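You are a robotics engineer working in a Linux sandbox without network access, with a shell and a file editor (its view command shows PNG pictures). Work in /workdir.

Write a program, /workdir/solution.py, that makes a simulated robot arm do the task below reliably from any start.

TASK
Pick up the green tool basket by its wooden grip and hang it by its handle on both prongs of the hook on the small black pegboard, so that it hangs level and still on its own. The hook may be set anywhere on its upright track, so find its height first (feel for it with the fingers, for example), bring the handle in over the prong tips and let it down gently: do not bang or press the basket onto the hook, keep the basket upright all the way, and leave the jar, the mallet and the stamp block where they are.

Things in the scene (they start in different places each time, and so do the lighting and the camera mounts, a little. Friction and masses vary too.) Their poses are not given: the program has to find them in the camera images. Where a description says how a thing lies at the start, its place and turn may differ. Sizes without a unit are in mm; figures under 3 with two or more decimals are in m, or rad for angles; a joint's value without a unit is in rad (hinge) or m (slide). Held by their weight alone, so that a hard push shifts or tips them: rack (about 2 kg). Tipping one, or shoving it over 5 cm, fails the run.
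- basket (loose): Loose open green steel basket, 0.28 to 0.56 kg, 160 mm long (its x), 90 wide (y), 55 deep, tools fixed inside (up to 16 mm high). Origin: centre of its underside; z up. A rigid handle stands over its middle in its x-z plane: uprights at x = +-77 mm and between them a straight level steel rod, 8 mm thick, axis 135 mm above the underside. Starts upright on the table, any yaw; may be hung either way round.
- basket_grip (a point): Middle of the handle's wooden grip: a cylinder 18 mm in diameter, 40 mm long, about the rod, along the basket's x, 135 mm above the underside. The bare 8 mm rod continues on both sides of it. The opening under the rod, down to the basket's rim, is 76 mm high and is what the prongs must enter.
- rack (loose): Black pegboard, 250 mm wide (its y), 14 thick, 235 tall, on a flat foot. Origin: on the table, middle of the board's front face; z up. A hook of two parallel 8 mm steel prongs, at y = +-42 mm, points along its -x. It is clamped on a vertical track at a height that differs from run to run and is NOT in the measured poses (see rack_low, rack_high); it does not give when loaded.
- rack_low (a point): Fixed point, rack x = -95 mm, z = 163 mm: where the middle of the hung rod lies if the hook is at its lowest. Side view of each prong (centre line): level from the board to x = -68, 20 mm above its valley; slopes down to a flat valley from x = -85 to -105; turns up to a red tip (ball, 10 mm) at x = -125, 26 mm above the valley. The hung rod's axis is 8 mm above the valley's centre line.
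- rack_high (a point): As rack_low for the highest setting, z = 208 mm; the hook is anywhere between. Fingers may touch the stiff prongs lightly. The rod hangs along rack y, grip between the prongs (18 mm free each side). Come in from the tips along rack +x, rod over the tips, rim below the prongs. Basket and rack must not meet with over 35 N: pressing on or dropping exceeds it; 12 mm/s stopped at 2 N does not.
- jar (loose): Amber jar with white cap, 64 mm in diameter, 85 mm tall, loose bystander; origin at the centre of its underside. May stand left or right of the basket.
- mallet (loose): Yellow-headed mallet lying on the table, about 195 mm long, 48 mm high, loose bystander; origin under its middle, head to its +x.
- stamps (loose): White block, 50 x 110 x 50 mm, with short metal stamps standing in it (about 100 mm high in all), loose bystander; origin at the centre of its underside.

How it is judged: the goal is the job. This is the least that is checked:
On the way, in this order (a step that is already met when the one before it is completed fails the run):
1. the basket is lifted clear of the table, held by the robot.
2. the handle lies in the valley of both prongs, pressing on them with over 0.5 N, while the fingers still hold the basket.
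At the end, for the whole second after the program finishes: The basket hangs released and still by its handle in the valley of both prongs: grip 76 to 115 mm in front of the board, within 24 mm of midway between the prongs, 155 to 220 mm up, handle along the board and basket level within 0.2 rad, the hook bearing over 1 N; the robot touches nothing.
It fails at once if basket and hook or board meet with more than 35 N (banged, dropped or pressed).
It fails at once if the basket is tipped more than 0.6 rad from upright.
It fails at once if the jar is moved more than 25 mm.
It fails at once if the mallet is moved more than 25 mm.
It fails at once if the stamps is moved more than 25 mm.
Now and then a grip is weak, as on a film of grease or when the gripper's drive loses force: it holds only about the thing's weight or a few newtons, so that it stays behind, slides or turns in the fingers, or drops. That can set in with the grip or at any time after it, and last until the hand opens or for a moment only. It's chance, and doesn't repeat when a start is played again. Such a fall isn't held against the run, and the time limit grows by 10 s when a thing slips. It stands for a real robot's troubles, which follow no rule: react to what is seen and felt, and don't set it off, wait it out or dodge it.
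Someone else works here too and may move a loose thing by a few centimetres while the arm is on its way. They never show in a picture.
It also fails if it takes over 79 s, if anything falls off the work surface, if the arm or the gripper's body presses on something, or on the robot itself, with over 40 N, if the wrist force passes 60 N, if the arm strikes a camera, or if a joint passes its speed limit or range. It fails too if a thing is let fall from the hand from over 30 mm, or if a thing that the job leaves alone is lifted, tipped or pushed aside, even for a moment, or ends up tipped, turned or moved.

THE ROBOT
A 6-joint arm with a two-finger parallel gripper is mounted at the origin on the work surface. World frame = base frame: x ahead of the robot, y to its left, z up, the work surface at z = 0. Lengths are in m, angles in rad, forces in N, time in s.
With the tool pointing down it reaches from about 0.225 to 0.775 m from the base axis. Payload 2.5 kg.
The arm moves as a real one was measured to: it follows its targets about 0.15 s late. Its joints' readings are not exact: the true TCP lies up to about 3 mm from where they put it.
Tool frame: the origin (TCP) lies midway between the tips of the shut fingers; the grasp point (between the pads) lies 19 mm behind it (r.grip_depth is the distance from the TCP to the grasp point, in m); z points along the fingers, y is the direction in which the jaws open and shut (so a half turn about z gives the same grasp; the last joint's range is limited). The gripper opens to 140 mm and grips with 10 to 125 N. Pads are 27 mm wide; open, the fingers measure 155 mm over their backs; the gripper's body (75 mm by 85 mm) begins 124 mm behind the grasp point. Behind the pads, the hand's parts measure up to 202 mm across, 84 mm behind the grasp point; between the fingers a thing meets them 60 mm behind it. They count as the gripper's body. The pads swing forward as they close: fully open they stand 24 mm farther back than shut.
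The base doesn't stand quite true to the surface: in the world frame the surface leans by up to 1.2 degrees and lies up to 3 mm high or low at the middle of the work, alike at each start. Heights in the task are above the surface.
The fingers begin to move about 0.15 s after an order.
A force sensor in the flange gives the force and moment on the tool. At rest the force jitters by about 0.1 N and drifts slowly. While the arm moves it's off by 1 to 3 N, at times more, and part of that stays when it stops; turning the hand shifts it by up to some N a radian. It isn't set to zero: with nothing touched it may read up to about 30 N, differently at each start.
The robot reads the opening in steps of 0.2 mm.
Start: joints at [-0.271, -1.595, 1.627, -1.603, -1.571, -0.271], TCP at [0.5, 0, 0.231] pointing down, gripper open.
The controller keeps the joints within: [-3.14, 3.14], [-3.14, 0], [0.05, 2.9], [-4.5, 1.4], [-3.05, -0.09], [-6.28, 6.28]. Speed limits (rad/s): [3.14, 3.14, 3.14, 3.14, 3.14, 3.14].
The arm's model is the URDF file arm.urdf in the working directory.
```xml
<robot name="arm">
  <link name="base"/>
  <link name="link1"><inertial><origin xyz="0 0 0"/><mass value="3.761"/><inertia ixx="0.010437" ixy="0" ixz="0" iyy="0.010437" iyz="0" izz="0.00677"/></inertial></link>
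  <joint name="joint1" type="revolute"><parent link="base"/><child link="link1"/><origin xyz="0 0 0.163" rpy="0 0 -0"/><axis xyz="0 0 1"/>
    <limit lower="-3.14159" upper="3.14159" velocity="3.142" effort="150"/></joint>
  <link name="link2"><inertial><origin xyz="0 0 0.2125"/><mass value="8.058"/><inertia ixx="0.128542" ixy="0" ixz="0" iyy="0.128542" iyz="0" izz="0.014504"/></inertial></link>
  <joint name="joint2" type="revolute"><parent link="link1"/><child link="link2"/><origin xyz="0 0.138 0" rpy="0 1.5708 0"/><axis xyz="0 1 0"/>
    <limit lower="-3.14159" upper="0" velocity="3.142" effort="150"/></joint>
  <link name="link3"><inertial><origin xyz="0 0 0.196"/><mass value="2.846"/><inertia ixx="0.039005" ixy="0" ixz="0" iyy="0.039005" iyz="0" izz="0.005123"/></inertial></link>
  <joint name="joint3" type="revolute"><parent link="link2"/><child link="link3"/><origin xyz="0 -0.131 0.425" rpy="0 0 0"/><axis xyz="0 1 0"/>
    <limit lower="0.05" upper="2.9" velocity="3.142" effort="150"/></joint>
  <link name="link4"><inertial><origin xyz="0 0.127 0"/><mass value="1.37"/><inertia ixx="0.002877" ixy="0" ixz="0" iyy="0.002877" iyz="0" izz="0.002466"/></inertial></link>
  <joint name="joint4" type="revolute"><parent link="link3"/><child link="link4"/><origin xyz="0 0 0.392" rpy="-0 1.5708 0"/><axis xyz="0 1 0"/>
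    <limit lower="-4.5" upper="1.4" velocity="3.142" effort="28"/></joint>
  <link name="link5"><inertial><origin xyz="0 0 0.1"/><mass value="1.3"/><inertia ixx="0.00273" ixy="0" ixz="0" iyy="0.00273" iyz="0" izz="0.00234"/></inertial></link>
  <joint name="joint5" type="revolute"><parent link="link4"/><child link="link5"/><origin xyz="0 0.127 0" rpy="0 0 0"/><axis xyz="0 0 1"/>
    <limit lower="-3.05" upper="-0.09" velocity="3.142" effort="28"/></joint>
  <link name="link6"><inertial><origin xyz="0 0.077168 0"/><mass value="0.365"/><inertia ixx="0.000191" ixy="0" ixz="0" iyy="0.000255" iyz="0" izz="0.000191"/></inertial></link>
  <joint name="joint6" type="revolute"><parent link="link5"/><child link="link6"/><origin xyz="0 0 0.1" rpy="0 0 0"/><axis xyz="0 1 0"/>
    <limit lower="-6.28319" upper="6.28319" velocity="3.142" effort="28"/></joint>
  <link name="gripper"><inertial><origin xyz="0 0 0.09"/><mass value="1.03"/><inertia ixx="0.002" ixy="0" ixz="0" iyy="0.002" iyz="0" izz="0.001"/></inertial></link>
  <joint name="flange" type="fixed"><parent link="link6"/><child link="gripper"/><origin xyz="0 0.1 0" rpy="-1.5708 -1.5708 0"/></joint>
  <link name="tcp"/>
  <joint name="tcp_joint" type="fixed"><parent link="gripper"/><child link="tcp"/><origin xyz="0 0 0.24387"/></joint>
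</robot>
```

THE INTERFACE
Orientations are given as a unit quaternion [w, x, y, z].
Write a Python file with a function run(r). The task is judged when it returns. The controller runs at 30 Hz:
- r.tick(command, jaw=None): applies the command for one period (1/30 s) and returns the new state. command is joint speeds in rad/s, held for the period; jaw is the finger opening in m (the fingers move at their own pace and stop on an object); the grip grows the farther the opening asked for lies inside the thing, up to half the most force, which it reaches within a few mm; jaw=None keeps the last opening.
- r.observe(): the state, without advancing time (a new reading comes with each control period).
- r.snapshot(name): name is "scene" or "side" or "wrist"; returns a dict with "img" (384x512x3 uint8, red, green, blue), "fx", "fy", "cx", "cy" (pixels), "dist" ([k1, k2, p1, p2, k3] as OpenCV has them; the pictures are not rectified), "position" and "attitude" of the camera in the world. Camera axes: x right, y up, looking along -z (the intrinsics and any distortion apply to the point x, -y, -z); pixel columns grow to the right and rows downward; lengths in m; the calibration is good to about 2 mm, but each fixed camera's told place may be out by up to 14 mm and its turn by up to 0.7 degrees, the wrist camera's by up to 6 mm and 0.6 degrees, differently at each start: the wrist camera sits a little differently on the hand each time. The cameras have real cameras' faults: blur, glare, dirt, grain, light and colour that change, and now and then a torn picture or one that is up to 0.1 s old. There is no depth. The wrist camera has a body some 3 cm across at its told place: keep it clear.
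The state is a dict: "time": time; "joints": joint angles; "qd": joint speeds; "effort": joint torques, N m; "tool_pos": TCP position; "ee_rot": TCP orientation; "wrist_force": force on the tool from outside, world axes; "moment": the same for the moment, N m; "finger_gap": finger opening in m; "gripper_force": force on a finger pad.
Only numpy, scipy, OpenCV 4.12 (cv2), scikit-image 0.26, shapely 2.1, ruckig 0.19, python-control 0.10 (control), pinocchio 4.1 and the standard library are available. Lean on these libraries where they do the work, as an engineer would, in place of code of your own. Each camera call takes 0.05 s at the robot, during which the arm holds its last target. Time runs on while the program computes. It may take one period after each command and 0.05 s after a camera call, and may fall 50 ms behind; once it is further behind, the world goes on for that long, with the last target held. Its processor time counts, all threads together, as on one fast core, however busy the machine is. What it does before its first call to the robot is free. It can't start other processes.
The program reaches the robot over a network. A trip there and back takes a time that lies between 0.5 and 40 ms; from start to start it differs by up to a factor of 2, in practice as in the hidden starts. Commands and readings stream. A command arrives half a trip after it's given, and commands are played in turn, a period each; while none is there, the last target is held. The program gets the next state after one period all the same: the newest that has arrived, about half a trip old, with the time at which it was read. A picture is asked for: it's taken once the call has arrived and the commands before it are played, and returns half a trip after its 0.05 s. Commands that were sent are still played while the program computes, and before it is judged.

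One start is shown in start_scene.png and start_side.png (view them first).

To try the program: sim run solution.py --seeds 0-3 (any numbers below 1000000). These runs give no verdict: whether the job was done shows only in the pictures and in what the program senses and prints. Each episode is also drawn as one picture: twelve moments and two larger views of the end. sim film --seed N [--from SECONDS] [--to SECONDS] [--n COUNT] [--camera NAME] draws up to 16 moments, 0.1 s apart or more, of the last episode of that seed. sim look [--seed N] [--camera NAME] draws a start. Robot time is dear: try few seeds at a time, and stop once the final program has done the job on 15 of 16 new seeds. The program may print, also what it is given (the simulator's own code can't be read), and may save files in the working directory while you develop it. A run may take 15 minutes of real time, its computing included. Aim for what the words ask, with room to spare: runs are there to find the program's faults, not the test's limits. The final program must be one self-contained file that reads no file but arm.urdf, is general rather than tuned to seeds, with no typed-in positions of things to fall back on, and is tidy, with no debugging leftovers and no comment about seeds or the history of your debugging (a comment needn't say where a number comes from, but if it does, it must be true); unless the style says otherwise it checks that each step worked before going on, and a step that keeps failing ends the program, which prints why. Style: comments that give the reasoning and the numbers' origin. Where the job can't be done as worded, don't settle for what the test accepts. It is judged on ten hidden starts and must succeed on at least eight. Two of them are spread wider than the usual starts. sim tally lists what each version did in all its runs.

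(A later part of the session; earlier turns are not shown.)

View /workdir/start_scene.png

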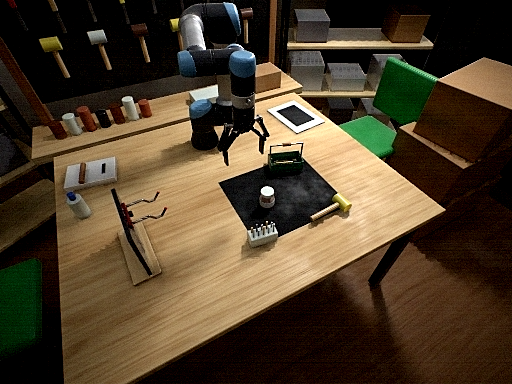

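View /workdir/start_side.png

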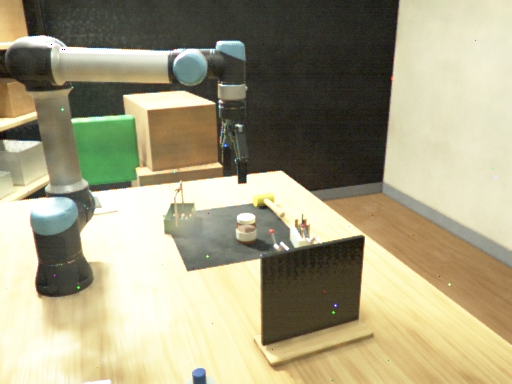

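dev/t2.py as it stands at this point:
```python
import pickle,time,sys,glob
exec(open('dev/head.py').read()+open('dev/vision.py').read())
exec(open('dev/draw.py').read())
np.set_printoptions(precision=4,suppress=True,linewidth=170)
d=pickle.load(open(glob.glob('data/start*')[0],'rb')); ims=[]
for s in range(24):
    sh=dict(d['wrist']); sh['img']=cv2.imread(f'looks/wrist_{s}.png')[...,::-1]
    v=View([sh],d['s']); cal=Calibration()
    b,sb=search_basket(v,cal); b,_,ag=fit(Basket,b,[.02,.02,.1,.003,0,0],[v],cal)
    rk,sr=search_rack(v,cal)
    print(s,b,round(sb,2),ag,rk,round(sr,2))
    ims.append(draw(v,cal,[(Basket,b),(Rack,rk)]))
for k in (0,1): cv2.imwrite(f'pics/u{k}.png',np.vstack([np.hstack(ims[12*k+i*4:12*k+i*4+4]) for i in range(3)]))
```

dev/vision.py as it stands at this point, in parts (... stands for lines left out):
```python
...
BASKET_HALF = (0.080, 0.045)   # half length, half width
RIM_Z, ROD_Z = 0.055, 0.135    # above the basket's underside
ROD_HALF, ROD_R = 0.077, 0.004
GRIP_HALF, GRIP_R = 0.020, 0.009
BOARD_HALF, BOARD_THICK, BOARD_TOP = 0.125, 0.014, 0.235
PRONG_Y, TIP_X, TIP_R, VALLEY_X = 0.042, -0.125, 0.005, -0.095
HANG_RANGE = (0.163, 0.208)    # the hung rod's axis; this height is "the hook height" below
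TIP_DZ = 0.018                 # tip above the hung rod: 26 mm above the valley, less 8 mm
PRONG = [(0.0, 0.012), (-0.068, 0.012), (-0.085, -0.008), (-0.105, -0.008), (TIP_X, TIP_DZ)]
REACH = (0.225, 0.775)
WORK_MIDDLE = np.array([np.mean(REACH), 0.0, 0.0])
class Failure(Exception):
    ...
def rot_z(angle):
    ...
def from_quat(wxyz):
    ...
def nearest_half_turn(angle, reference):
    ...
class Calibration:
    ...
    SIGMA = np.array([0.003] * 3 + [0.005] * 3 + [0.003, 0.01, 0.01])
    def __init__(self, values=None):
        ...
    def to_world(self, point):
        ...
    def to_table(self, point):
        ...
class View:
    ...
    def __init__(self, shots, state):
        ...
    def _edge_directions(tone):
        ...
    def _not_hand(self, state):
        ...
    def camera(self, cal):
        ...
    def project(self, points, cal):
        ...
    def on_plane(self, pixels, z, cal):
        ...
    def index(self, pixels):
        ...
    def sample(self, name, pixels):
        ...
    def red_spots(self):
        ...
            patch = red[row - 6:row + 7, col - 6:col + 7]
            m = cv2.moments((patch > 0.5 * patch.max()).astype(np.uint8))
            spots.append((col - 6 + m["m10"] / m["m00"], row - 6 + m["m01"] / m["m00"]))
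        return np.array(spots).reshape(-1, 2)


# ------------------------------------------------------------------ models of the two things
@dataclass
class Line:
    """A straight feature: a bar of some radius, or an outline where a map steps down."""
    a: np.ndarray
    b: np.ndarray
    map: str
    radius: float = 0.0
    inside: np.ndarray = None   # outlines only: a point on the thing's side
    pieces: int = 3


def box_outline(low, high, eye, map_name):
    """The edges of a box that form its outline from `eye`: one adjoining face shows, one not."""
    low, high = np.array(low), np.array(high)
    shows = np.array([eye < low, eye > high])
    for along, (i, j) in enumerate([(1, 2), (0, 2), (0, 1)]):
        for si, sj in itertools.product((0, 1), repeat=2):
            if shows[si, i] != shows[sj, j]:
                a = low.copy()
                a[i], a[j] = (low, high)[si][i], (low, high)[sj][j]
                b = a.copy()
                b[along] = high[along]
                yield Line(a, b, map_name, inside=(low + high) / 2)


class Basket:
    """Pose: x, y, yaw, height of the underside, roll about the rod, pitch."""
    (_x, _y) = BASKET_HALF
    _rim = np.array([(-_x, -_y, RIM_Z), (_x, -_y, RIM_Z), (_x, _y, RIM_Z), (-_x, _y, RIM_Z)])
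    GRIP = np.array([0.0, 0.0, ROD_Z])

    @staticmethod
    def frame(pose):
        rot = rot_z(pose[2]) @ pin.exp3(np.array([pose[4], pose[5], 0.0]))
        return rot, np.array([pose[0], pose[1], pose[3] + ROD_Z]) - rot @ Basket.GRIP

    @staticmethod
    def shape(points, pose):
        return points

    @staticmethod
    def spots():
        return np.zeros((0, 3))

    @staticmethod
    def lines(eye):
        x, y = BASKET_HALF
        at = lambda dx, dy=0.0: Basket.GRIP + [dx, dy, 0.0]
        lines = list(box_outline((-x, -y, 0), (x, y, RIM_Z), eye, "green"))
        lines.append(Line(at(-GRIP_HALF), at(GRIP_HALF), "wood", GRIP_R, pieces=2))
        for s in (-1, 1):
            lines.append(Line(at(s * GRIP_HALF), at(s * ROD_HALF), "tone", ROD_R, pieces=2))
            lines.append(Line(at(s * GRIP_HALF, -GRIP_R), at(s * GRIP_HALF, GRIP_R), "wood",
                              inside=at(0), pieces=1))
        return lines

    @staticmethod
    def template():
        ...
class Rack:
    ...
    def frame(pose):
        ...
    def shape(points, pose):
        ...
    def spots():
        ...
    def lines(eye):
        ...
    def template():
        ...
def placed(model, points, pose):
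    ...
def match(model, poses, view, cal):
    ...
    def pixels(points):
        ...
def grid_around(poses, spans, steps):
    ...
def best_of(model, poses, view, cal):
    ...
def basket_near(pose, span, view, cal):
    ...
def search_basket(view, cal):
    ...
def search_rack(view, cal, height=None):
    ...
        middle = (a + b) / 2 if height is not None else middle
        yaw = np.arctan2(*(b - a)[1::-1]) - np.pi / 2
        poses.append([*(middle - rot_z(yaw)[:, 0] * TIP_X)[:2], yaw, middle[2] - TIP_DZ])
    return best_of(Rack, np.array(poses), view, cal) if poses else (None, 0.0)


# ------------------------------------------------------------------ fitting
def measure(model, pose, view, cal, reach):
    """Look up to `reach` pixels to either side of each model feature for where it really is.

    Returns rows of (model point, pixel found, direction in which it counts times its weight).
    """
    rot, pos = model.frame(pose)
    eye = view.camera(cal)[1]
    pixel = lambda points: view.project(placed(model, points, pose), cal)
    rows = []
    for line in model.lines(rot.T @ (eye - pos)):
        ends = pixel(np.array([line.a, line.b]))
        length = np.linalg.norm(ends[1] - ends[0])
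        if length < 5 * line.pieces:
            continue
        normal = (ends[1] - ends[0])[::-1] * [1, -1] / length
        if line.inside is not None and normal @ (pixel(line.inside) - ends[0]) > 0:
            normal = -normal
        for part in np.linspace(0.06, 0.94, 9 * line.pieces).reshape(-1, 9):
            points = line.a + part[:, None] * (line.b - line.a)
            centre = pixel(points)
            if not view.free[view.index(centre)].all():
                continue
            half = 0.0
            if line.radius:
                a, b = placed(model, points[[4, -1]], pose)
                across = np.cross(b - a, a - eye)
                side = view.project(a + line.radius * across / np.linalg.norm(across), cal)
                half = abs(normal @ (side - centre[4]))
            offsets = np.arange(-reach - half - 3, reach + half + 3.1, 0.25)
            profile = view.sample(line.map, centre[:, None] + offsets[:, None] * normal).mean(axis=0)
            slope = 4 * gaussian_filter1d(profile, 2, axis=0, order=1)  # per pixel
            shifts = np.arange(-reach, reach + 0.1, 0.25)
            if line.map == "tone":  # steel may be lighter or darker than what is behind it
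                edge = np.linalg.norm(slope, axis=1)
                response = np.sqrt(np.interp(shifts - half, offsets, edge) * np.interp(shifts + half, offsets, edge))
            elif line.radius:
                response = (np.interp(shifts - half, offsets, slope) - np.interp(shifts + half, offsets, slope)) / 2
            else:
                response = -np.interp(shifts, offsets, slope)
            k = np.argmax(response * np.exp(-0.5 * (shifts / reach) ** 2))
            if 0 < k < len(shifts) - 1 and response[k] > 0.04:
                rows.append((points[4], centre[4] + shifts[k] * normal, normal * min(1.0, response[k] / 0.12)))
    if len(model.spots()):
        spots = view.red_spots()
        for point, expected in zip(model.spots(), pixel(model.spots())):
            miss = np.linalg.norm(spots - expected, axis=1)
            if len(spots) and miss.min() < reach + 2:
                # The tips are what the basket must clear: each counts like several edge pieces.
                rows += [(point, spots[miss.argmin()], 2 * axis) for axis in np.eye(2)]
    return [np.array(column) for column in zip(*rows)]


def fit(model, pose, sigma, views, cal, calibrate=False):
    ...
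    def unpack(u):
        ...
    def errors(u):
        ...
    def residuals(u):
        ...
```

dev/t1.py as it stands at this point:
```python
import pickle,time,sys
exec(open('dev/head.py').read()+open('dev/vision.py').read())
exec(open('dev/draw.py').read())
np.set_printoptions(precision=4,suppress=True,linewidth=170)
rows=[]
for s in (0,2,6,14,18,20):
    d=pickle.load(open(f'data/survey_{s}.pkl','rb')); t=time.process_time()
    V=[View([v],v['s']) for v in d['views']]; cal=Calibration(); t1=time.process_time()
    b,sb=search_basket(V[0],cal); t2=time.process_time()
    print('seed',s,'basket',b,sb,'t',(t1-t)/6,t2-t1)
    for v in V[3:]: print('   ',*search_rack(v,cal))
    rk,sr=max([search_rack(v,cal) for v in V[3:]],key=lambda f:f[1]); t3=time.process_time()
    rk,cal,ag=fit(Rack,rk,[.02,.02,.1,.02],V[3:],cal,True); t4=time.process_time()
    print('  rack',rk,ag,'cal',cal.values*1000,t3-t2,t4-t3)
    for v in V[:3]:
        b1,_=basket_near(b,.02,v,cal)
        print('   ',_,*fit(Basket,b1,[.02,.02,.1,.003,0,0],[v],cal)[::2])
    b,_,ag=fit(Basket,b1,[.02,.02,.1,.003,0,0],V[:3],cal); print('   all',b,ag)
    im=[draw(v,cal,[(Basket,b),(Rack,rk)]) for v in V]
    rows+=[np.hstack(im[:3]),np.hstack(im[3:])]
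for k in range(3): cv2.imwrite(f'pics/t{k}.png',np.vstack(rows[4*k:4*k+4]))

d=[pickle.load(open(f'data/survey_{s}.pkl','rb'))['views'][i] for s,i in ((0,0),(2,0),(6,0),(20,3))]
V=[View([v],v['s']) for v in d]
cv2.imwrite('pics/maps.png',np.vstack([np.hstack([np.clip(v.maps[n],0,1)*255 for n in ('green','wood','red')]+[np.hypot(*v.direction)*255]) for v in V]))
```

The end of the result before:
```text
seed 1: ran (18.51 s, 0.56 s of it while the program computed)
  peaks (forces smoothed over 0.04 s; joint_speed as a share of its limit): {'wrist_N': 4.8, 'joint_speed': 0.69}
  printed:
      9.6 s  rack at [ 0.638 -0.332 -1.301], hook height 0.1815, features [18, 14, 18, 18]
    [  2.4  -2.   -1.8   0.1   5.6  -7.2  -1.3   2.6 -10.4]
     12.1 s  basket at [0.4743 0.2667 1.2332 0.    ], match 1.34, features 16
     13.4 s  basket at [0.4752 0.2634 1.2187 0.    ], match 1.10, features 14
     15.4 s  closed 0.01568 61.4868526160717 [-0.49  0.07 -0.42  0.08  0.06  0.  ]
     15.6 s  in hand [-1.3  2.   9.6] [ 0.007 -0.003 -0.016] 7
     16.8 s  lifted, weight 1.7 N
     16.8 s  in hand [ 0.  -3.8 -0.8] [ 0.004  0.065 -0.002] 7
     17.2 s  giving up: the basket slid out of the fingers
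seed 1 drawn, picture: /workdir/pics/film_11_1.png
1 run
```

```bash
cd /workdir; cat > dev/show.py <<'E'
import pickle,sys
exec(open('solution.py').read()); exec(open('dev/draw.py').read())
np.set_printoptions(precision=4,suppress=True,linewidth=170)
d=pickle.load(open(f'data/run_{sys.argv[1]}.pkl','rb')); cal=Calibration(d['cal']); ims=[]
for i,v in enumerate(d['views']):
    V=View(v['shots'],v['state']); nx=d['views'][min(i+1,len(d['views'])-1)]; b=nx['basket']
    if v['state']['finger_gap']<.03: p=cal.to_table(v['pose'][:3]); b=np.r_[p[:2],v['pose'][3],p[2]-ROD_Z,0,0]
    im=draw(V,cal,[(Rack,d['rack']),(Basket,b)]); cv2.putText(im,f"{i} t={v['state']['time']:.1f}",(5,375),0,.6,(0,0,255),2); ims.append(im)
while len(ims)%4: ims.append(ims[0]*0)
cv2.imwrite('pics/show.png',np.vstack([np.hstack(ims[i:i+4]) for i in range(0,len(ims),4)]))
E
cat > dev/ticks.py <<'E'
import pickle,sys,numpy as np
np.set_printoptions(precision=4,suppress=True,linewidth=170)
d=pickle.load(open(f'data/run_{sys.argv[1]}.pkl','rb')); z=None
for s,p,j in d['ticks'][::int(sys.argv[4]) if len(sys.argv)>4 else 1]:
    if float(sys.argv[2])<s['time']<float(sys.argv[3]):
        w=np.r_[s['wrist_force'],s['moment']]; z=w if z is None else z
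        print(f"{s['time']:.2f} z {s['tool_pos'][2]:.4f} jaw {j:.4f} gap {s['finger_gap']:.4f} gf {s['gripper_force']:.1f}",(w-z).round(2))
E
python3 dev/show.py 1; python3 dev/ticks.py 1 14.4 18
```

View /workdir/pics/show.png

View /workdir/pics/film_11_1.png

```text
14.43 z 0.1107 jaw 0.0700 gap 0.0699 gf 0.0 [0. 0. 0. 0. 0. 0.]
14.47 z 0.1105 jaw 0.0700 gap 0.0699 gf 0.0 [-0.25  0.28  0.18  0.01 -0.01 -0.01]
14.50 z 0.1103 jaw 0.0700 gap 0.0699 gf 0.0 [-0.26  0.34  0.09  0.02 -0.02 -0.  ]
14.53 z 0.1102 jaw 0.0700 gap 0.0699 gf 0.0 [-0.16 -0.14  0.49  0.01 -0.02 -0.01]
14.57 z 0.1102 jaw 0.0700 gap 0.0699 gf 0.0 [-0.51 -0.22  0.63  0.01 -0.01 -0.01]
14.60 z 0.1102 jaw 0.0700 gap 0.0699 gf 0.0 [ 0.09  0.    0.46  0.01 -0.01 -0.01]
14.63 z 0.1101 jaw 0.0700 gap 0.0699 gf 0.0 [ 0.3  -0.55  0.37  0.02 -0.    0.01]
14.67 z 0.1101 jaw 0.0700 gap 0.0699 gf 0.0 [ 0.2  -0.04  0.59  0.01 -0.01 -0.  ]
14.70 z 0.1101 jaw 0.0700 gap 0.0699 gf 0.0 [ 0.47  0.13  0.62  0.01 -0.01 -0.01]
14.73 z 0.1101 jaw 0.0080 gap 0.0699 gf 0.0 [-0.18  0.35  0.52  0.01 -0.01 -0.  ]
14.77 z 0.1101 jaw 0.0080 gap 0.0699 gf 0.0 [ 0.23  0.14  0.71  0.   -0.01 -0.  ]
14.80 z 0.1101 jaw 0.0080 gap 0.0699 gf 0.0 [-0.19  0.25  0.41  0.02 -0.01 -0.01]
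14.83 z 0.1101 jaw 0.0080 gap 0.0699 gf 0.0 [ 0.05  0.03  0.61  0.02 -0.01 -0.  ]
14.87 z 0.1101 jaw 0.0080 gap 0.0676 gf 0.0 [-0.19  0.07  0.3   0.01 -0.02 -0.01]
14.90 z 0.1101 jaw 0.0080 gap 0.0600 gf 0.0 [ 0.03  0.29  0.35  0.02 -0.01 -0.01]
14.93 z 0.1101 jaw 0.0080 gap 0.0517 gf 0.0 [-0.16  0.26  0.62  0.01 -0.02  0.  ]
14.97 z 0.1101 jaw 0.0080 gap 0.0435 gf 0.0 [ 0.02  0.12  0.35  0.01 -0.01 -0.01]
15.00 z 0.1101 jaw 0.0080 gap 0.0352 gf 0.0 [ 0.12 -0.05  0.42  0.01 -0.01  0.  ]
15.03 z 0.1101 jaw 0.0080 gap 0.0269 gf 0.0 [-0.04  0.01  0.79  0.01 -0.   -0.01]
15.07 z 0.1101 jaw 0.0080 gap 0.0186 gf 1.6 [-6.98  3.17  3.79  0.68  1.68 -0.  ]
15.10 z 0.1102 jaw 0.0080 gap 0.0157 gf 61.0 [ 1.43 -0.18 -2.85  0.12 -0.46 -0.02]
15.13 z 0.1101 jaw 0.0080 gap 0.0157 gf 61.5 [-0.66 -0.05  1.64  0.09  0.11 -0.01]
15.17 z 0.1101 jaw 0.0080 gap 0.0157 gf 61.5 [-0.89 -0.08  1.2   0.06  0.12 -0.01]
15.20 z 0.1101 jaw 0.0080 gap 0.0157 gf 61.5 [-0.46 -0.3   1.08  0.08  0.11 -0.01]
15.23 z 0.1101 jaw 0.0080 gap 0.0157 gf 61.5 [-0.9  -0.04  1.57  0.07  0.1  -0.01]
15.27 z 0.1101 jaw 0.0080 gap 0.0157 gf 61.2 [-0.96  0.32 -0.48  0.09  0.07 -0.  ]
15.30 z 0.1101 jaw 0.0080 gap 0.0157 gf 61.4 [-1.07 -0.07  0.98  0.1   0.2   0.  ]
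15.33 z 0.1101 jaw 0.0080 gap 0.0166 gf 33.7 [ 0.03 -0.27 -0.77  0.07 -0.06 -0.01]
15.37 z 0.1100 jaw 0.0080 gap 0.0172 gf 14.7 [ 0.09 -0.37 -0.28  0.12 -0.04 -0.01]
15.40 z 0.1100 jaw 0.0080 gap 0.0175 gf 11.7 [ 0.25  0.03 -0.36  0.1   0.01  0.  ]
15.43 z 0.1100 jaw 0.0080 gap 0.0175 gf 10.9 [ 0.04 -0.2   0.17  0.12  0.02 -0.01]
15.62 z 0.1100 jaw 0.0080 gap 0.0175 gf 10.6 [ 0.07 -0.15 -0.19  0.1   0.03 -0.  ]
15.65 z 0.1100 jaw 0.0080 gap 0.0175 gf 10.6 [ 0.04 -0.17 -0.37  0.09  0.03 -0.01]
15.68 z 0.1100 jaw 0.0080 gap 0.0175 gf 10.6 [-0.17  0.04 -0.25  0.1   0.01  0.  ]
15.72 z 0.1100 jaw 0.0080 gap 0.0175 gf 10.6 [ 0.27 -0.09 -0.46  0.09  0.02 -0.  ]
15.75 z 0.1101 jaw 0.0080 gap 0.0175 gf 10.6 [-0.4   0.01 -0.56  0.07 -0.   -0.01]
15.78 z 0.1102 jaw 0.0080 gap 0.0175 gf 10.6 [-0.47 -0.34 -1.    0.02  0.03 -0.01]
15.82 z 0.1105 jaw 0.0080 gap 0.0175 gf 10.5 [ 0.04 -0.26 -1.28  0.03  0.01 -0.01]
15.85 z 0.1110 jaw 0.0080 gap 0.0175 gf 10.4 [-0.08 -0.11 -0.57  0.01 -0.01 -0.01]
15.88 z 0.1118 jaw 0.0080 gap 0.0175 gf 10.2 [-0.27 -0.27 -1.01  0.01 -0.01 -0.  ]
15.92 z 0.1129 jaw 0.0080 gap 0.0175 gf 10.0 [ 0.34  0.25 -1.32  0.01 -0.01 -0.  ]
15.95 z 0.1142 jaw 0.0080 gap 0.0175 gf 9.8 [ 0.09 -0.59 -1.02  0.01  0.01 -0.01]
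15.98 z 0.1158 jaw 0.0080 gap 0.0175 gf 9.5 [-0.22 -0.38 -1.05  0.03  0.06 -0.  ]
16.02 z 0.1175 jaw 0.0080 gap 0.0175 gf 9.2 [-0.2  -0.22 -0.72  0.05  0.09  0.01]
16.05 z 0.1193 jaw 0.0080 gap 0.0175 gf 8.9 [-0.51 -0.09 -1.36  0.06  0.13 -0.01]
16.08 z 0.1212 jaw 0.0080 gap 0.0175 gf 8.6 [-0.52 -0.83 -1.43  0.06  0.18 -0.  ]
16.12 z 0.1230 jaw 0.0080 gap 0.0175 gf 8.3 [-0.81 -0.38 -1.46  0.08  0.23 -0.01]
16.15 z 0.1246 jaw 0.0080 gap 0.0175 gf 8.0 [-0.57  0.21 -0.83  0.08  0.26 -0.  ]
16.18 z 0.1261 jaw 0.0080 gap 0.0175 gf 8.1 [-1.35  0.83 -0.46  0.1   0.28 -0.  ]
16.22 z 0.1273 jaw 0.0080 gap 0.0172 gf 9.8 [-1.12 -0.18 -0.68  0.11  0.27  0.  ]
16.25 z 0.1282 jaw 0.0080 gap 0.0172 gf 10.3 [-0.9   0.36 -1.08  0.1   0.26 -0.01]
16.28 z 0.1288 jaw 0.0080 gap 0.0172 gf 10.3 [-0.63  0.36 -1.26  0.1   0.27 -0.  ]
16.32 z 0.1292 jaw 0.0080 gap 0.0172 gf 10.3 [-0.3   0.77 -0.78  0.1   0.23 -0.  ]
16.35 z 0.1295 jaw 0.0080 gap 0.0172 gf 10.3 [-0.64 -0.06 -1.09  0.09  0.2   0.  ]
16.38 z 0.1297 jaw 0.0080 gap 0.0172 gf 10.3 [-0.21 -0.05 -1.05  0.08  0.17 -0.01]
16.57 z 0.1300 jaw 0.0080 gap 0.0172 gf 10.3 [ 0.31  0.04 -1.1   0.07  0.05 -0.01]
16.61 z 0.1300 jaw 0.0080 gap 0.0172 gf 10.3 [-0.21  0.05 -1.04  0.08  0.05  0.01]
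16.64 z 0.1300 jaw 0.0080 gap 0.0172 gf 10.3 [ 0.44  0.05 -1.07  0.09  0.04  0.01]
16.68 z 0.1300 jaw 0.0080 gap 0.0172 gf 10.3 [-0.26 -0.04 -1.39  0.07  0.05  0.  ]
16.71 z 0.1300 jaw 0.0080 gap 0.0172 gf 10.3 [ 0.03  0.13 -1.41  0.09  0.05 -0.  ]
16.74 z 0.1300 jaw 0.0080 gap 0.0172 gf 10.3 [ 0.22  0.15 -0.87  0.07  0.05 -0.01]
16.77 z 0.1300 jaw 0.0080 gap 0.0172 gf 10.3 [ 0.04 -0.17 -1.15  0.07  0.05 -0.01]
16.81 z 0.1300 jaw 0.0080 gap 0.0172 gf 10.3 [-0.16  0.34 -0.94  0.07  0.04  0.  ]
16.84 z 0.1300 jaw 0.0080 gap 0.0172 gf 10.3 [-0.08 -0.12 -1.24  0.07  0.04 -0.01]
16.88 z 0.1300 jaw 0.0080 gap 0.0172 gf 10.3 [-0.19 -0.23 -1.23  0.05  0.02  0.  ]
16.91 z 0.1301 jaw 0.0080 gap 0.0172 gf 10.3 [ 0.03 -0.32 -1.63  0.04  0.01 -0.01]
16.94 z 0.1304 jaw 0.0080 gap 0.0172 gf 10.3 [ 0.01 -0.14 -0.92  0.03  0.01 -0.01]
16.98 z 0.1310 jaw 0.0080 gap 0.0172 gf 10.3 [ 0.08 -0.5  -1.61 -0.02 -0.06 -0.01]
17.01 z 0.1320 jaw 0.0080 gap 0.0172 gf 10.3 [ 0.56 -0.51 -1.69 -0.03 -0.14 -0.  ]
17.04 z 0.1337 jaw 0.0080 gap 0.0172 gf 10.3 [ 0.51 -0.61 -2.11 -0.05 -0.17 -0.01]
17.07 z 0.1360 jaw 0.0080 gap 0.0172 gf 10.3 [ 0.63 -0.67 -2.86 -0.06 -0.19 -0.01]
17.11 z 0.1391 jaw 0.0080 gap 0.0172 gf 10.3 [ 0.56 -0.18 -2.16 -0.04 -0.18 -0.01]
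17.14 z 0.1430 jaw 0.0080 gap 0.0170 gf 10.3 [ 0.35  0.04 -2.63 -0.05 -0.13 -0.01]
17.18 z 0.1478 jaw 0.0080 gap 0.0155 gf 10.4 [-0.15  0.67  3.35  0.07  0.37  0.  ]
17.21 z 0.1536 jaw 0.0080 gap 0.0092 gf 0.0 [-0.96  0.95 -1.13  0.04  0.08 -0.01]
```

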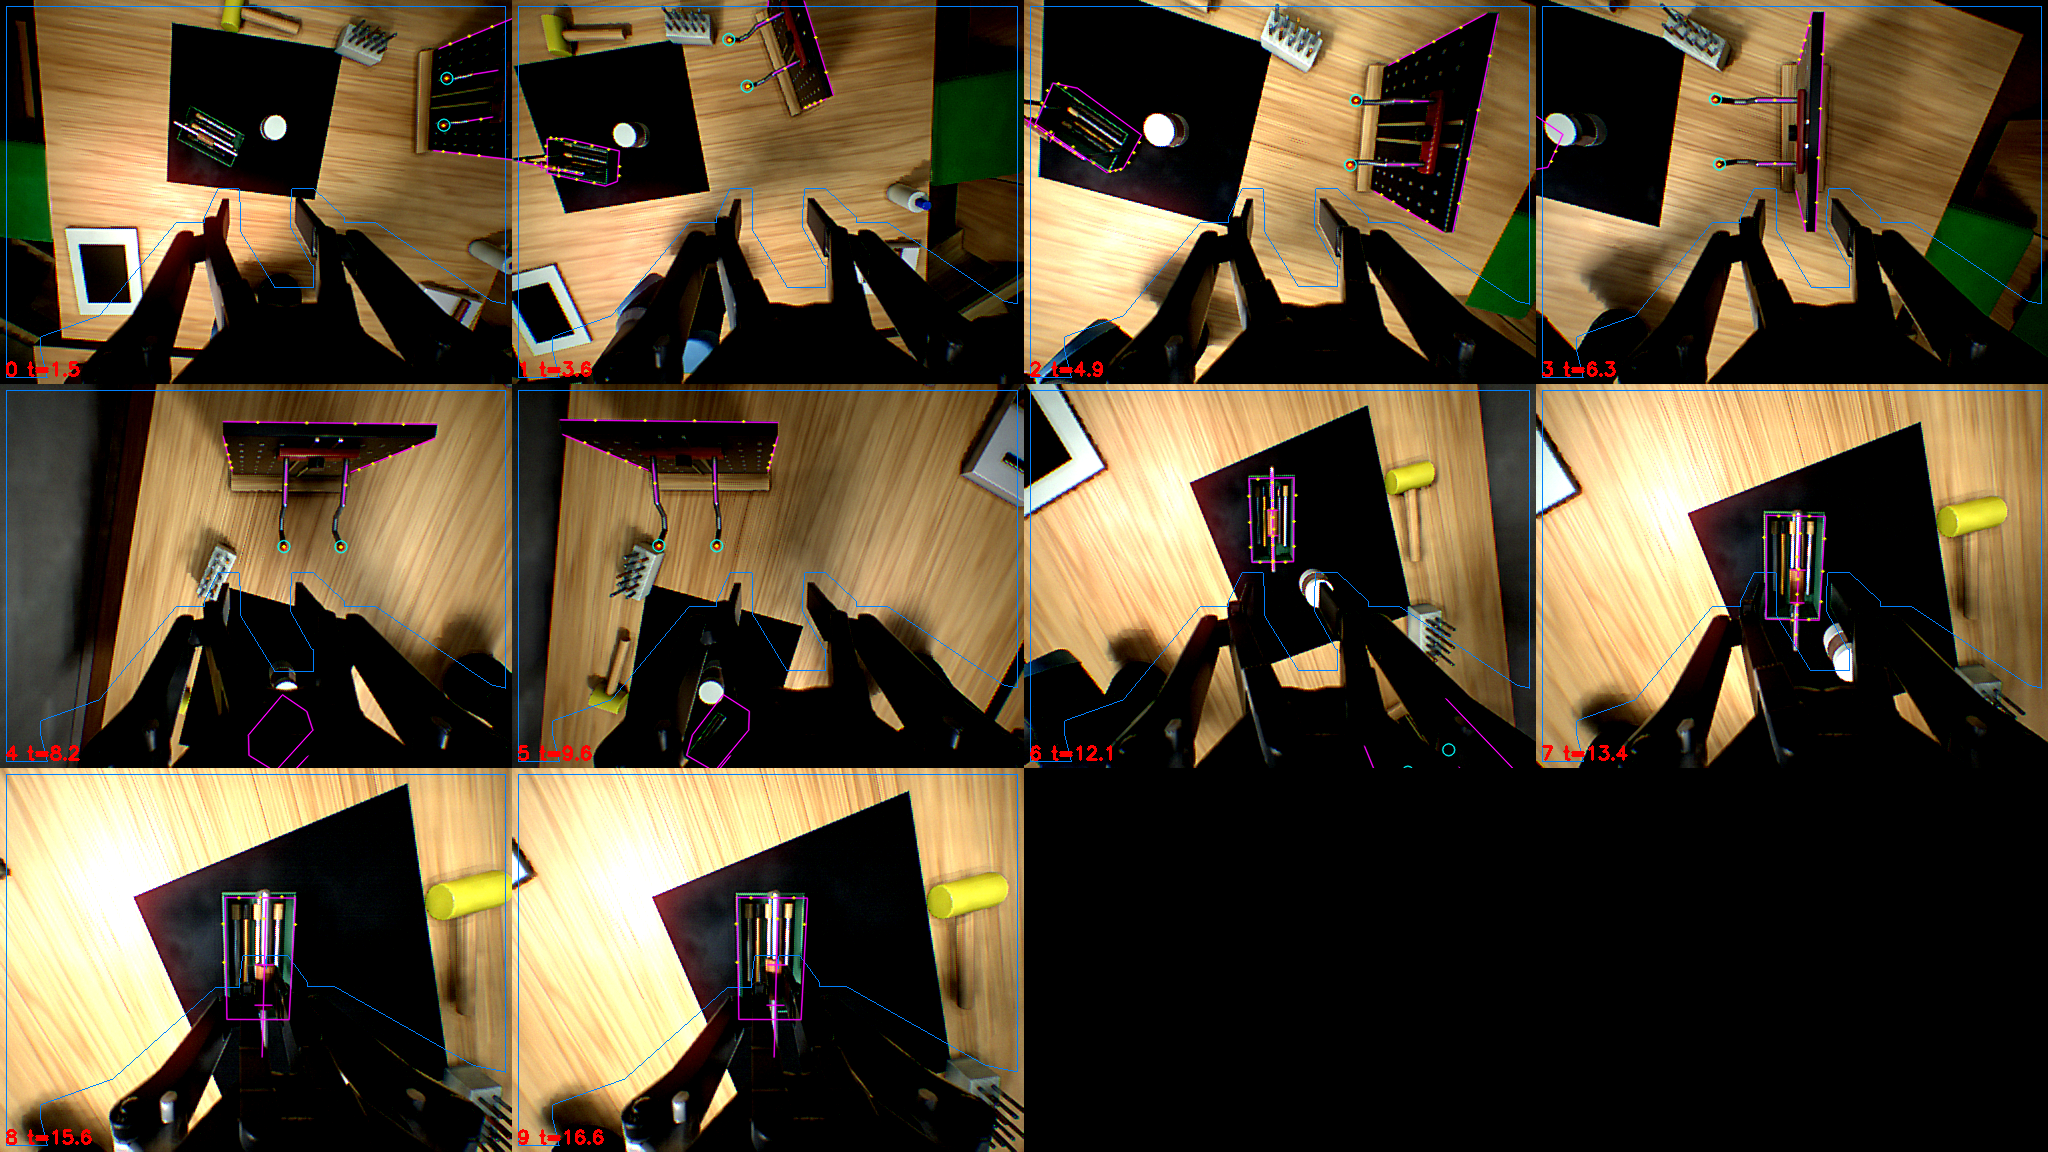

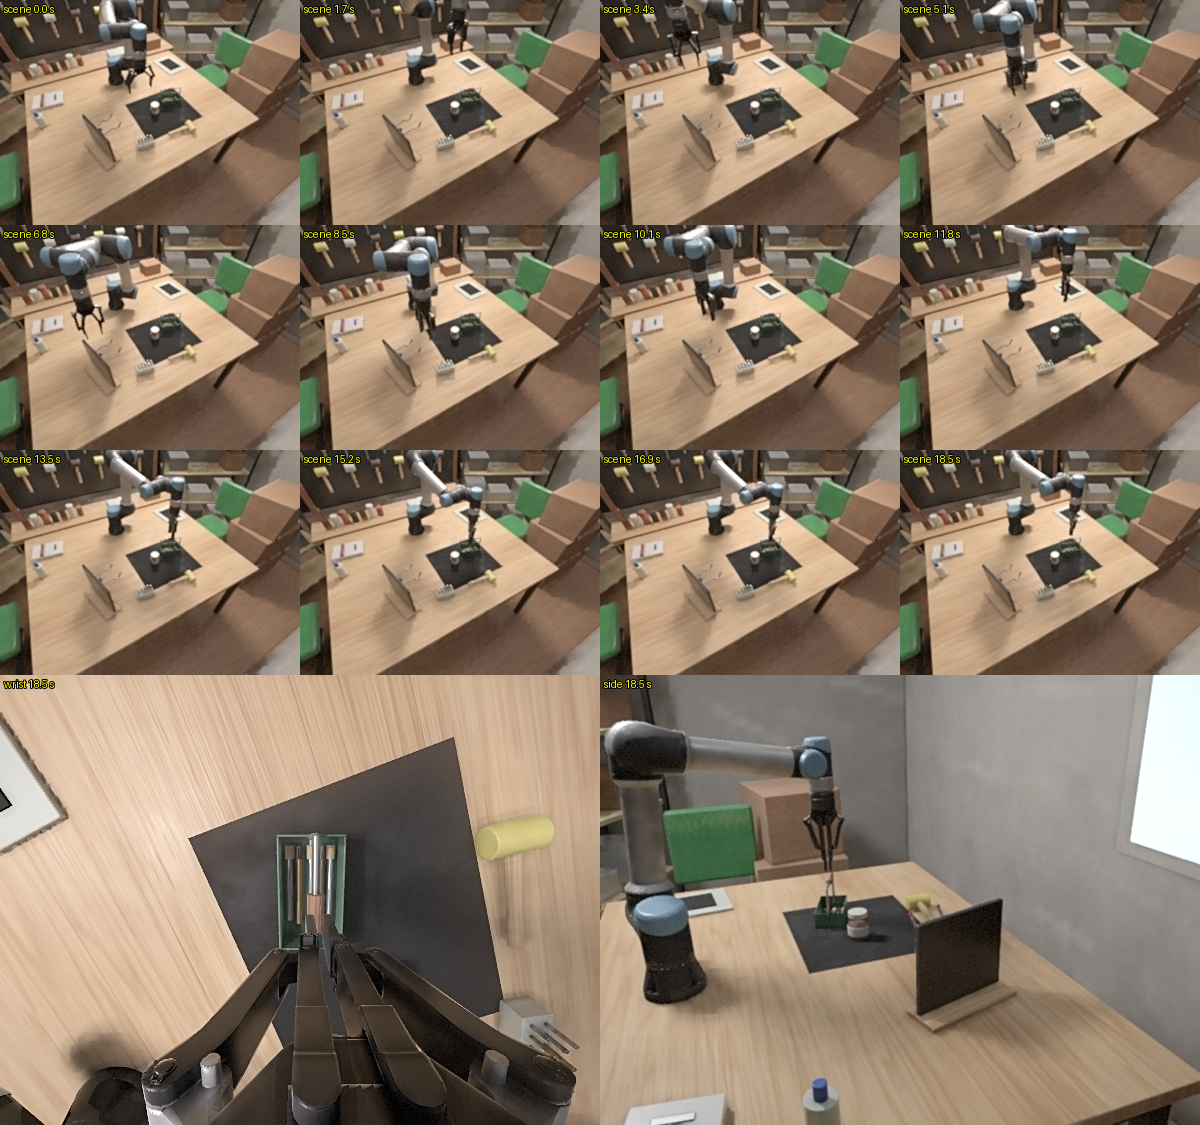

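```bash
cd /workdir; cat > dev/zoom.py <<'E'
import pickle,sys
exec(open('dev/head.py').read()+open('dev/vision.py').read()); exec(open('dev/draw.py').read())
d=pickle.load(open(f'data/run_{sys.argv[1]}.pkl','rb')); cal=Calibration(d['cal']); ims=[];raw=[]
for i in map(int,sys.argv[2:]):
    v=d['views'][i]; V=View(v['shots'],v['state']); b=d['views'][min(i+1,len(d['views'])-1)]['basket']
    if v['state']['finger_gap']<.03: p=cal.to_table(v['pose'][:3]); b=np.r_[p[:2],v['pose'][3],p[2]-ROD_Z,0,0]
    c=(slice(80*4,270*4),slice(200*4,320*4))
    ims.append(draw(V,cal,[(Basket,b)],4)[c]); raw.append(cv2.resize(np.clip(V.maps['green']*200+55,0,255).astype(np.uint8),None,fx=4,fy=4,interpolation=cv2.INTER_CUBIC)[c][...,None].repeat(3,2))
cv2.imwrite('pics/z.png',np.vstack([np.hstack(ims),np.hstack(raw)]))
E
python3 dev/zoom.py 1 6 7 8 9
```

View /workdir/pics/z.png

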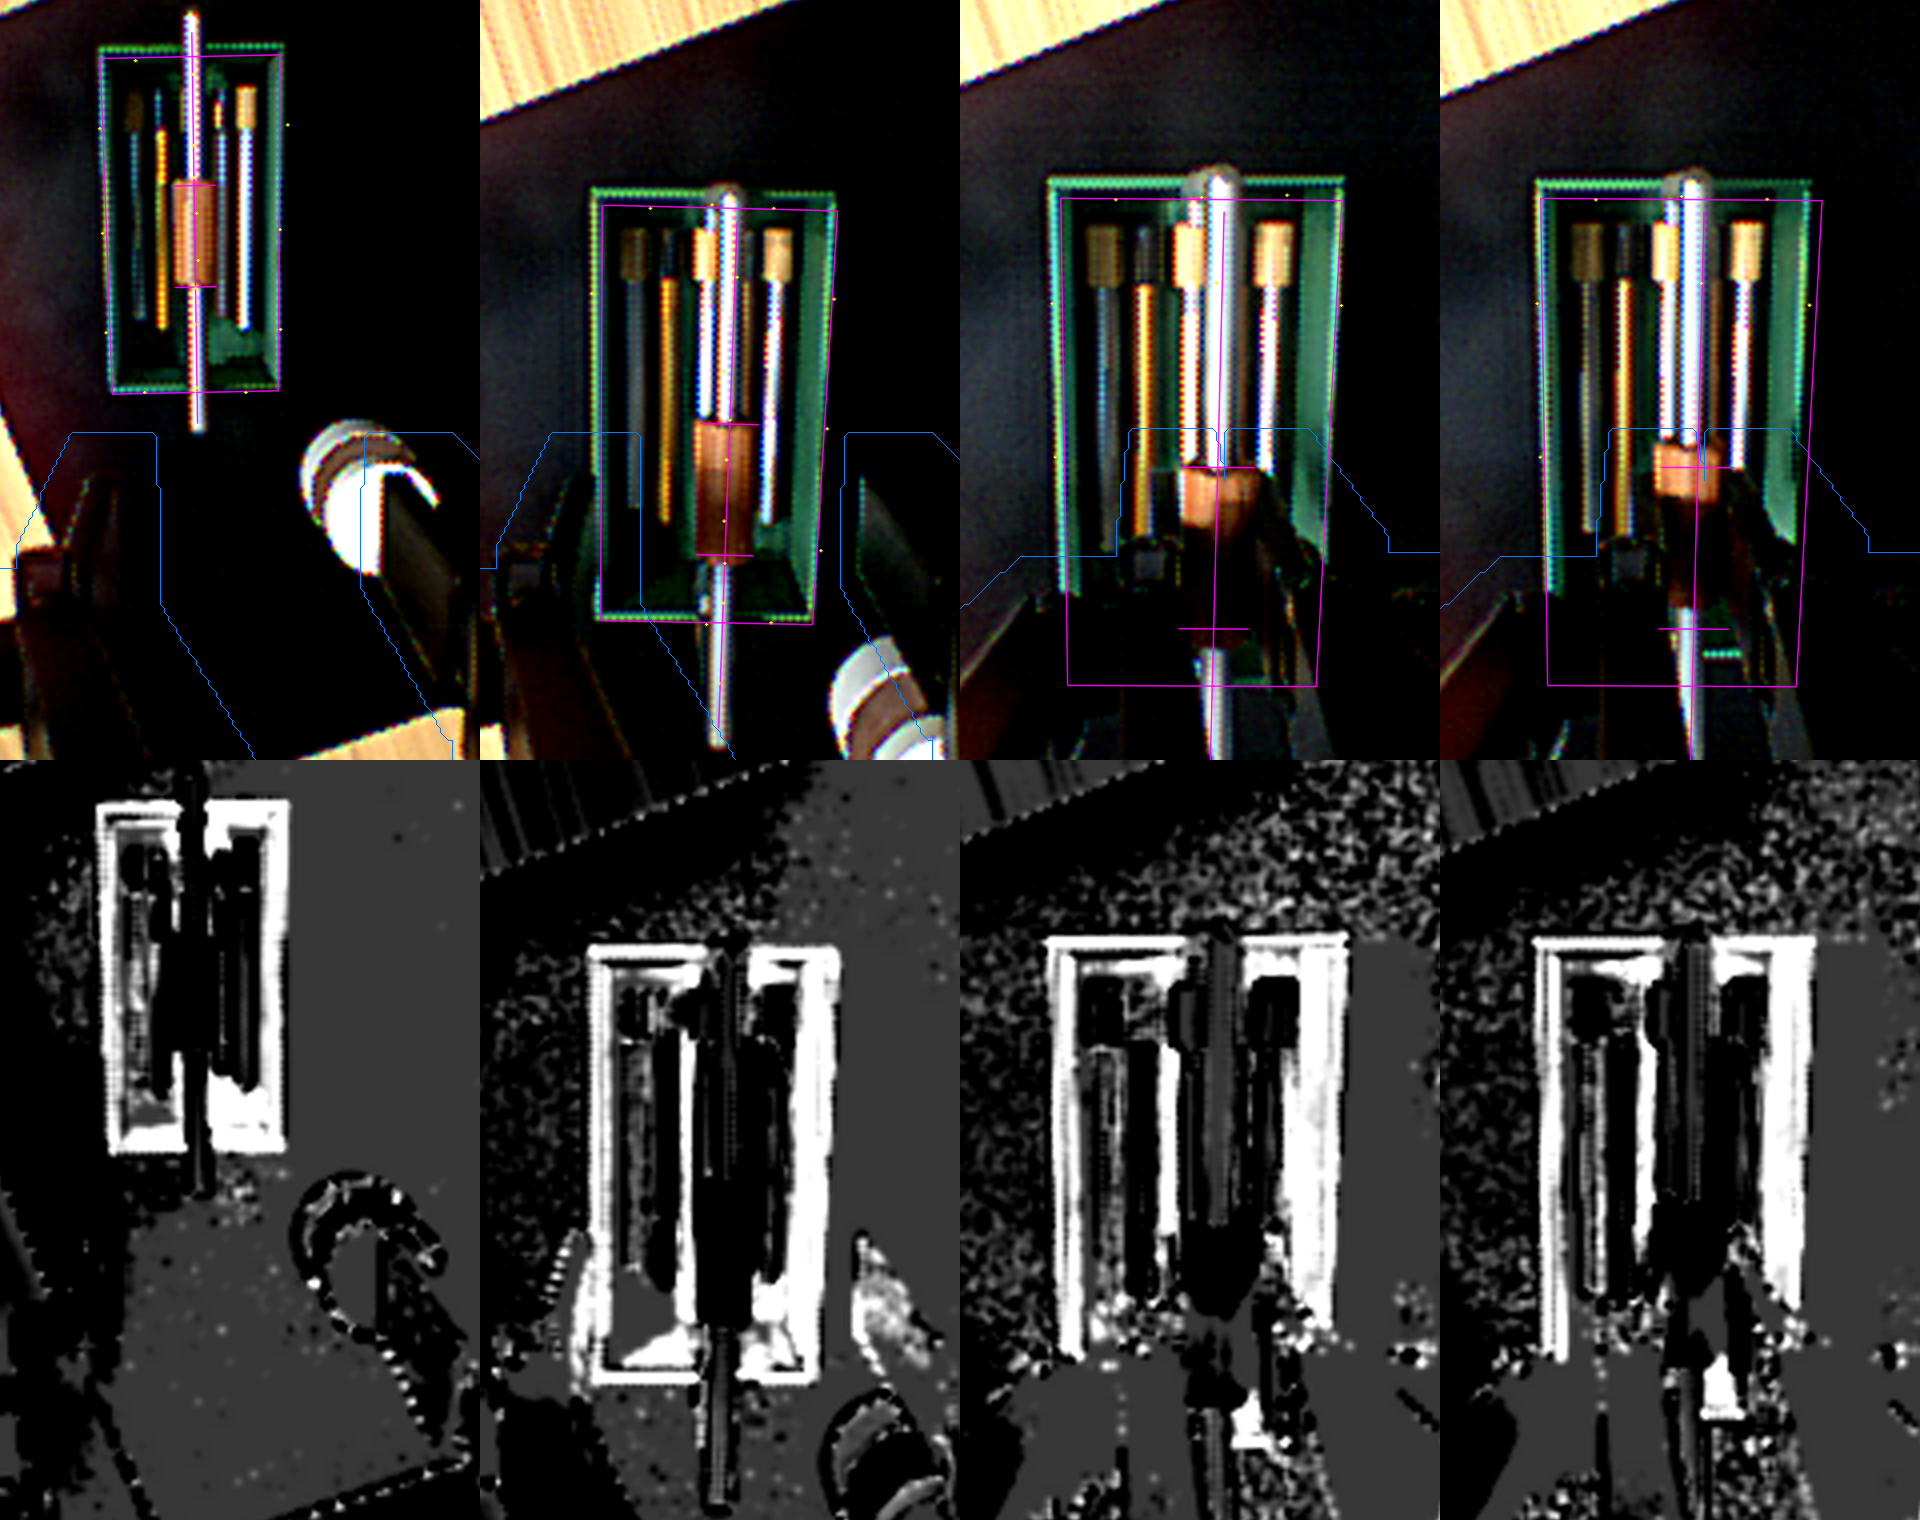

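```bash
cd /workdir; python3 - <<'E'
s=open('dev/vision.py').read()
a=s.index("def fit(")
s=s[:a]+'''@dataclass
class Sighting:
    """A thing in some views. `sigma`: how far each pose value may be off; 0 holds it."""
    model: type
    pose: np.ndarray
    sigma: list
    views: list
    agree: list = None   # after a fit, per view: how many measurements lie within 1.5 px


def fit(sightings, cal, calibrate=False):
    """Fit the sightings' poses in place, searching a narrower band of pixels each round.

    Returns the calibration, which is fitted too if `calibrate` is set.
    """
    centre = np.concatenate([s.pose for s in sightings] + [np.zeros(9) if calibrate else cal.values])
    scale = np.concatenate([s.sigma for s in sightings] + [Calibration.SIGMA * calibrate])
    free, splits = scale > 0, np.cumsum([len(s.pose) for s in sightings])

    def unpack(u):
        values = centre.copy()
        values[free] += u * scale[free]
        *poses, rest = np.split(values, splits)
        return poses, Calibration(rest)

    def errors(u):
        poses, c = unpack(u)
        return [((view.project(placed(sightings[i].model, points, poses[i]), c) - pixels) * weights).sum(axis=1)
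                for i, view, (points, pixels, weights) in found]

    def residuals(u):
        # Cauchy loss with a scale of 1 px on the measurements; the prior stays quadratic.
        e = np.concatenate(errors(u))
        return np.r_[np.sign(e) * np.sqrt(np.log1p(e * e)), 0.7 * u]

    u = np.zeros(free.sum())
    if calibrate:
        u[-9:] = cal.values / Calibration.SIGMA
    for reach in (9, 5, 3) if calibrate else (7, 4, 3):
        poses, cal = unpack(u)
        found = [(i, view, measure(s.model, poses[i], view, cal, reach))
                 for i, s in enumerate(sightings) for view in s.views]
        u = least_squares(residuals, u, method="lm", xtol=1e-4, ftol=1e-4, max_nfev=30 * (len(u) + 1)).x
    poses, cal = unpack(u)
    agree = iter(int((np.abs(e) < 1.5 * np.linalg.norm(f[2][2], axis=1)).sum()) for e, f in zip(errors(u), found))
    for s, pose in zip(sightings, poses):
        s.pose, s.agree = pose, [next(agree) for _ in s.views]
    return cal


'''
s=s.replace('''    return [np.array(column) for column in zip(*rows)]''','''    if not rows:
        return model.spots()[:0], np.zeros((0, 2)), np.zeros((0, 2))
    return [np.array(column) for column in zip(*rows)]''')
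s=s.replace('''            offsets = np.arange(-reach - half - 3, reach + half + 3.1, 0.25)''','''            offsets = np.arange(-reach - half - 6, reach + half + 6.1, 0.25)''')
s=s.replace('''                response = -np.interp(shifts, offsets, slope)
''','''                # Sharpening draws false steps just inside; the true one has nothing beyond it.
                beyond = np.max([np.interp(shifts + d, offsets, profile) for d in (2, 3, 4, 5)], axis=0)
                drop = (np.interp(shifts - 1.5, offsets, profile) - beyond) / 2
                response = np.minimum(-np.interp(shifts, offsets, slope), drop)
''')
s=s.replace('''                rows.append((points[4], centre[4] + shifts[k] * normal,''','''                shift = shifts[k] - (BLEED if line.map == "green" else 0.0)
                rows.append((points[4], centre[4] + shift * normal,''')
s=s.replace("def measure(","BLEED = 0.7  # px: blur spreads the green this far beyond the basket's true outline\n\n\ndef measure(")
open('dev/vision.py','w').write(s)
E
cat > dev/t3.py <<'E'
import pickle,time,sys
exec(open('dev/head.py').read()+open('dev/vision.py').read())
np.set_printoptions(precision=4,suppress=True,linewidth=170)
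for BLEED in (0,0.7,1.2):
  print('bleed',BLEED)
  for s in (0,2,6,14,18,20,1):
    if s==1:
        d=pickle.load(open('data/run_1.pkl','rb')); V=[View(v['shots'],v['state']) for v in d['views']]; RV=V[2:6]; BV=[V[0],V[1],V[6],V[7]]
    else:
        d=pickle.load(open(f'data/survey_{s}.pkl','rb')); V=[View([v],v['s']) for v in d['views']]; RV=V[3:]; BV=V[:4]
    cal=Calibration(); b,_=search_basket(V[0],cal)
    rk,sr=max([search_rack(v,cal) for v in RV],key=lambda f:f[1])
    R=Sighting(Rack,rk,[.02,.02,.1,.02],RV); cal=fit([R],cal,True)
    B=Sighting(Basket,basket_near(b,.02,V[0],cal)[0],[.02,.02,.1,0,0,0],BV); t=time.process_time(); cal=fit([R,B],cal,True)
    print(s,R.pose,R.agree,B.pose[:3],B.agree,(cal.values*1000).round(1),round(time.process_time()-t,2))
E
OMP_NUM_THREADS=1 python3 dev/t3.py
```

```text
bleed 0
0 [ 0.5734 -0.3211 -1.8616  0.2001] [17, 9, 9] [0.6825 0.1827 1.5809] [20, 15, 18, 22] [-2.5 -2.   1.5  3.1  7.  -8.   1.9 28.1 -8.9] 0.27
2 [ 0.4028 -0.436  -1.8231  0.1912] [13, 9, 12] [ 0.5283  0.3596 -0.681 ] [17, 19, 14, 13] [ -0.9  -4.9   0.5  -2.9  -3.3 -16.1   1.6  25.   -6.3] 0.16
6 [ 0.506  -0.2687 -1.6488  0.2096] [15, 12, 10] [0.4608 0.2974 0.0443] [20, 15, 11, 16] [-2.2 -0.3  3.6  2.7  2.3 -7.2  3.5 25.5 -3.5] 0.3
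14 [ 0.4403 -0.2579 -1.359   0.1972] [12, 14, 6] [0.4417 0.4177 1.0046] [20, 15, 23, 12] [-2.5 -1.8  0.1 -2.7  3.  -8.7  0.6 26.9  1.6] 0.31
18 [ 0.5244 -0.371  -1.8219  0.2084] [18, 16, 18] [0.4461 0.3078 0.5783] [19, 15, 13, 20] [ -1.7  -2.9   2.7   1.5   1.8 -14.9   3.3  24.8  -7.5] 0.34
20 [ 0.4138 -0.3858 -1.5626  0.1839] [11, 11, 9] [ 0.4619  0.4182 -1.2325] [18, 18, 19, 9] [  0.3  -0.8   2.3   0.7   0.6 -11.1   2.4  30.2  -3.8] 0.2
1 [ 0.6368 -0.3281 -1.3024  0.1795] [18, 14, 18, 18] [0.4745 0.2719 1.2278] [20, 14, 20, 16] [ 3.2 -2.7  1.7  0.9  3.4 -6.7  2.4 26.  -5.3] 0.32
bleed 0.7
0 [ 0.5738 -0.3225 -1.863   0.2006] [17, 9, 9] [0.6836 0.182  1.5797] [19, 14, 18, 19] [ -3.2  -2.3   0.3   1.7   8.9  -7.2   0.8  21.7 -11.4] 0.27
2 [ 0.4024 -0.4368 -1.8231  0.1917] [13, 9, 12] [ 0.528   0.3601 -0.6802] [15, 19, 14, 13] [ -1.3  -3.9  -0.3  -0.8  -2.6 -14.8   0.6  20.7  -5.1] 0.27
6 [ 0.5067 -0.2698 -1.6462  0.2109] [15, 14, 10] [0.4602 0.2973 0.0528] [20, 15, 11, 18] [-2.5 -0.6  2.6  1.1  3.5 -8.   2.6 21.  -5.9] 0.27
14 [ 0.4401 -0.2595 -1.3592  0.1987] [12, 14, 6] [0.441  0.4192 1.0029] [19, 14, 18, 12] [-3.1 -1.4 -0.9 -2.3  4.7 -7.5 -0.5 19.9  3.7] 0.23
18 [ 0.5245 -0.372  -1.8206  0.2088] [18, 17, 18] [0.445  0.3072 0.5759] [17, 16, 12, 19] [ -3.   -3.4   1.8  -0.6   5.1 -15.2   2.6  21.1  -7.3] 0.28
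20 [ 0.4136 -0.3871 -1.5631  0.1848] [11, 11, 9] [ 0.4608  0.4192 -1.2282] [18, 18, 19, 9] [ -0.9  -0.9   1.1  -0.4   3.8 -10.3   1.3  23.2  -3. ] 0.19
1 [ 0.6373 -0.3295 -1.3033  0.18  ] [18, 14, 18, 18] [0.4748 0.271  1.2323] [20, 16, 20, 16] [ 2.7 -2.6  0.5  0.4  4.8 -5.9  1.2 18.9 -8.6] 0.35
bleed 1.2
0 [ 0.5741 -0.3237 -1.8639  0.2011] [17, 9, 9] [0.6846 0.1816 1.5814] [19, 13, 16, 19] [ -3.7  -2.4  -0.6   0.9  10.3  -6.5  -0.   16.1 -13.4] 0.29
2 [ 0.4021 -0.4377 -1.823   0.1918] [13, 9, 12] [ 0.5278  0.3607 -0.6778] [15, 19, 13, 13] [ -2.   -3.5  -1.    0.2  -1.2 -13.8  -0.2  17.2  -4.2] 0.3
6 [ 0.5064 -0.2703 -1.6454  0.2116] [15, 14, 10] [0.4594 0.2974 0.0504] [18, 14, 9, 17] [-2.3 -0.6  2.   0.7  2.7 -8.8  2.1 18.8 -4.1] 0.28
14 [ 0.4398 -0.2613 -1.3585  0.2004] [12, 15, 4] [0.4405 0.4212 1.0115] [19, 11, 16, 12] [-4.  -0.9 -2.  -1.8  7.2 -6.2 -1.7 11.4  6.2] 0.23
18 [ 0.5247 -0.3729 -1.8218  0.2091] [18, 17, 18] [0.4445 0.307  0.5708] [16, 16, 8, 17] [ -3.6  -3.6   1.1  -1.8   6.6 -14.3   1.9  17.3  -9.3] 0.3
20 [ 0.4138 -0.3882 -1.5624  0.185 ] [11, 11, 9] [ 0.4597  0.4201 -1.2262] [18, 18, 19, 9] [ -1.5  -0.7   0.5  -0.1   5.5 -10.5   0.6  18.2  -3.1] 0.29
1 [ 0.6372 -0.3307 -1.3036  0.1803] [18, 14, 18, 18] [0.4748 0.2705 1.2308] [20, 16, 20, 15] [ 1.7 -2.4 -0.2  0.7  7.6 -5.1  0.5 12.2 -7.7] 0.35
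```

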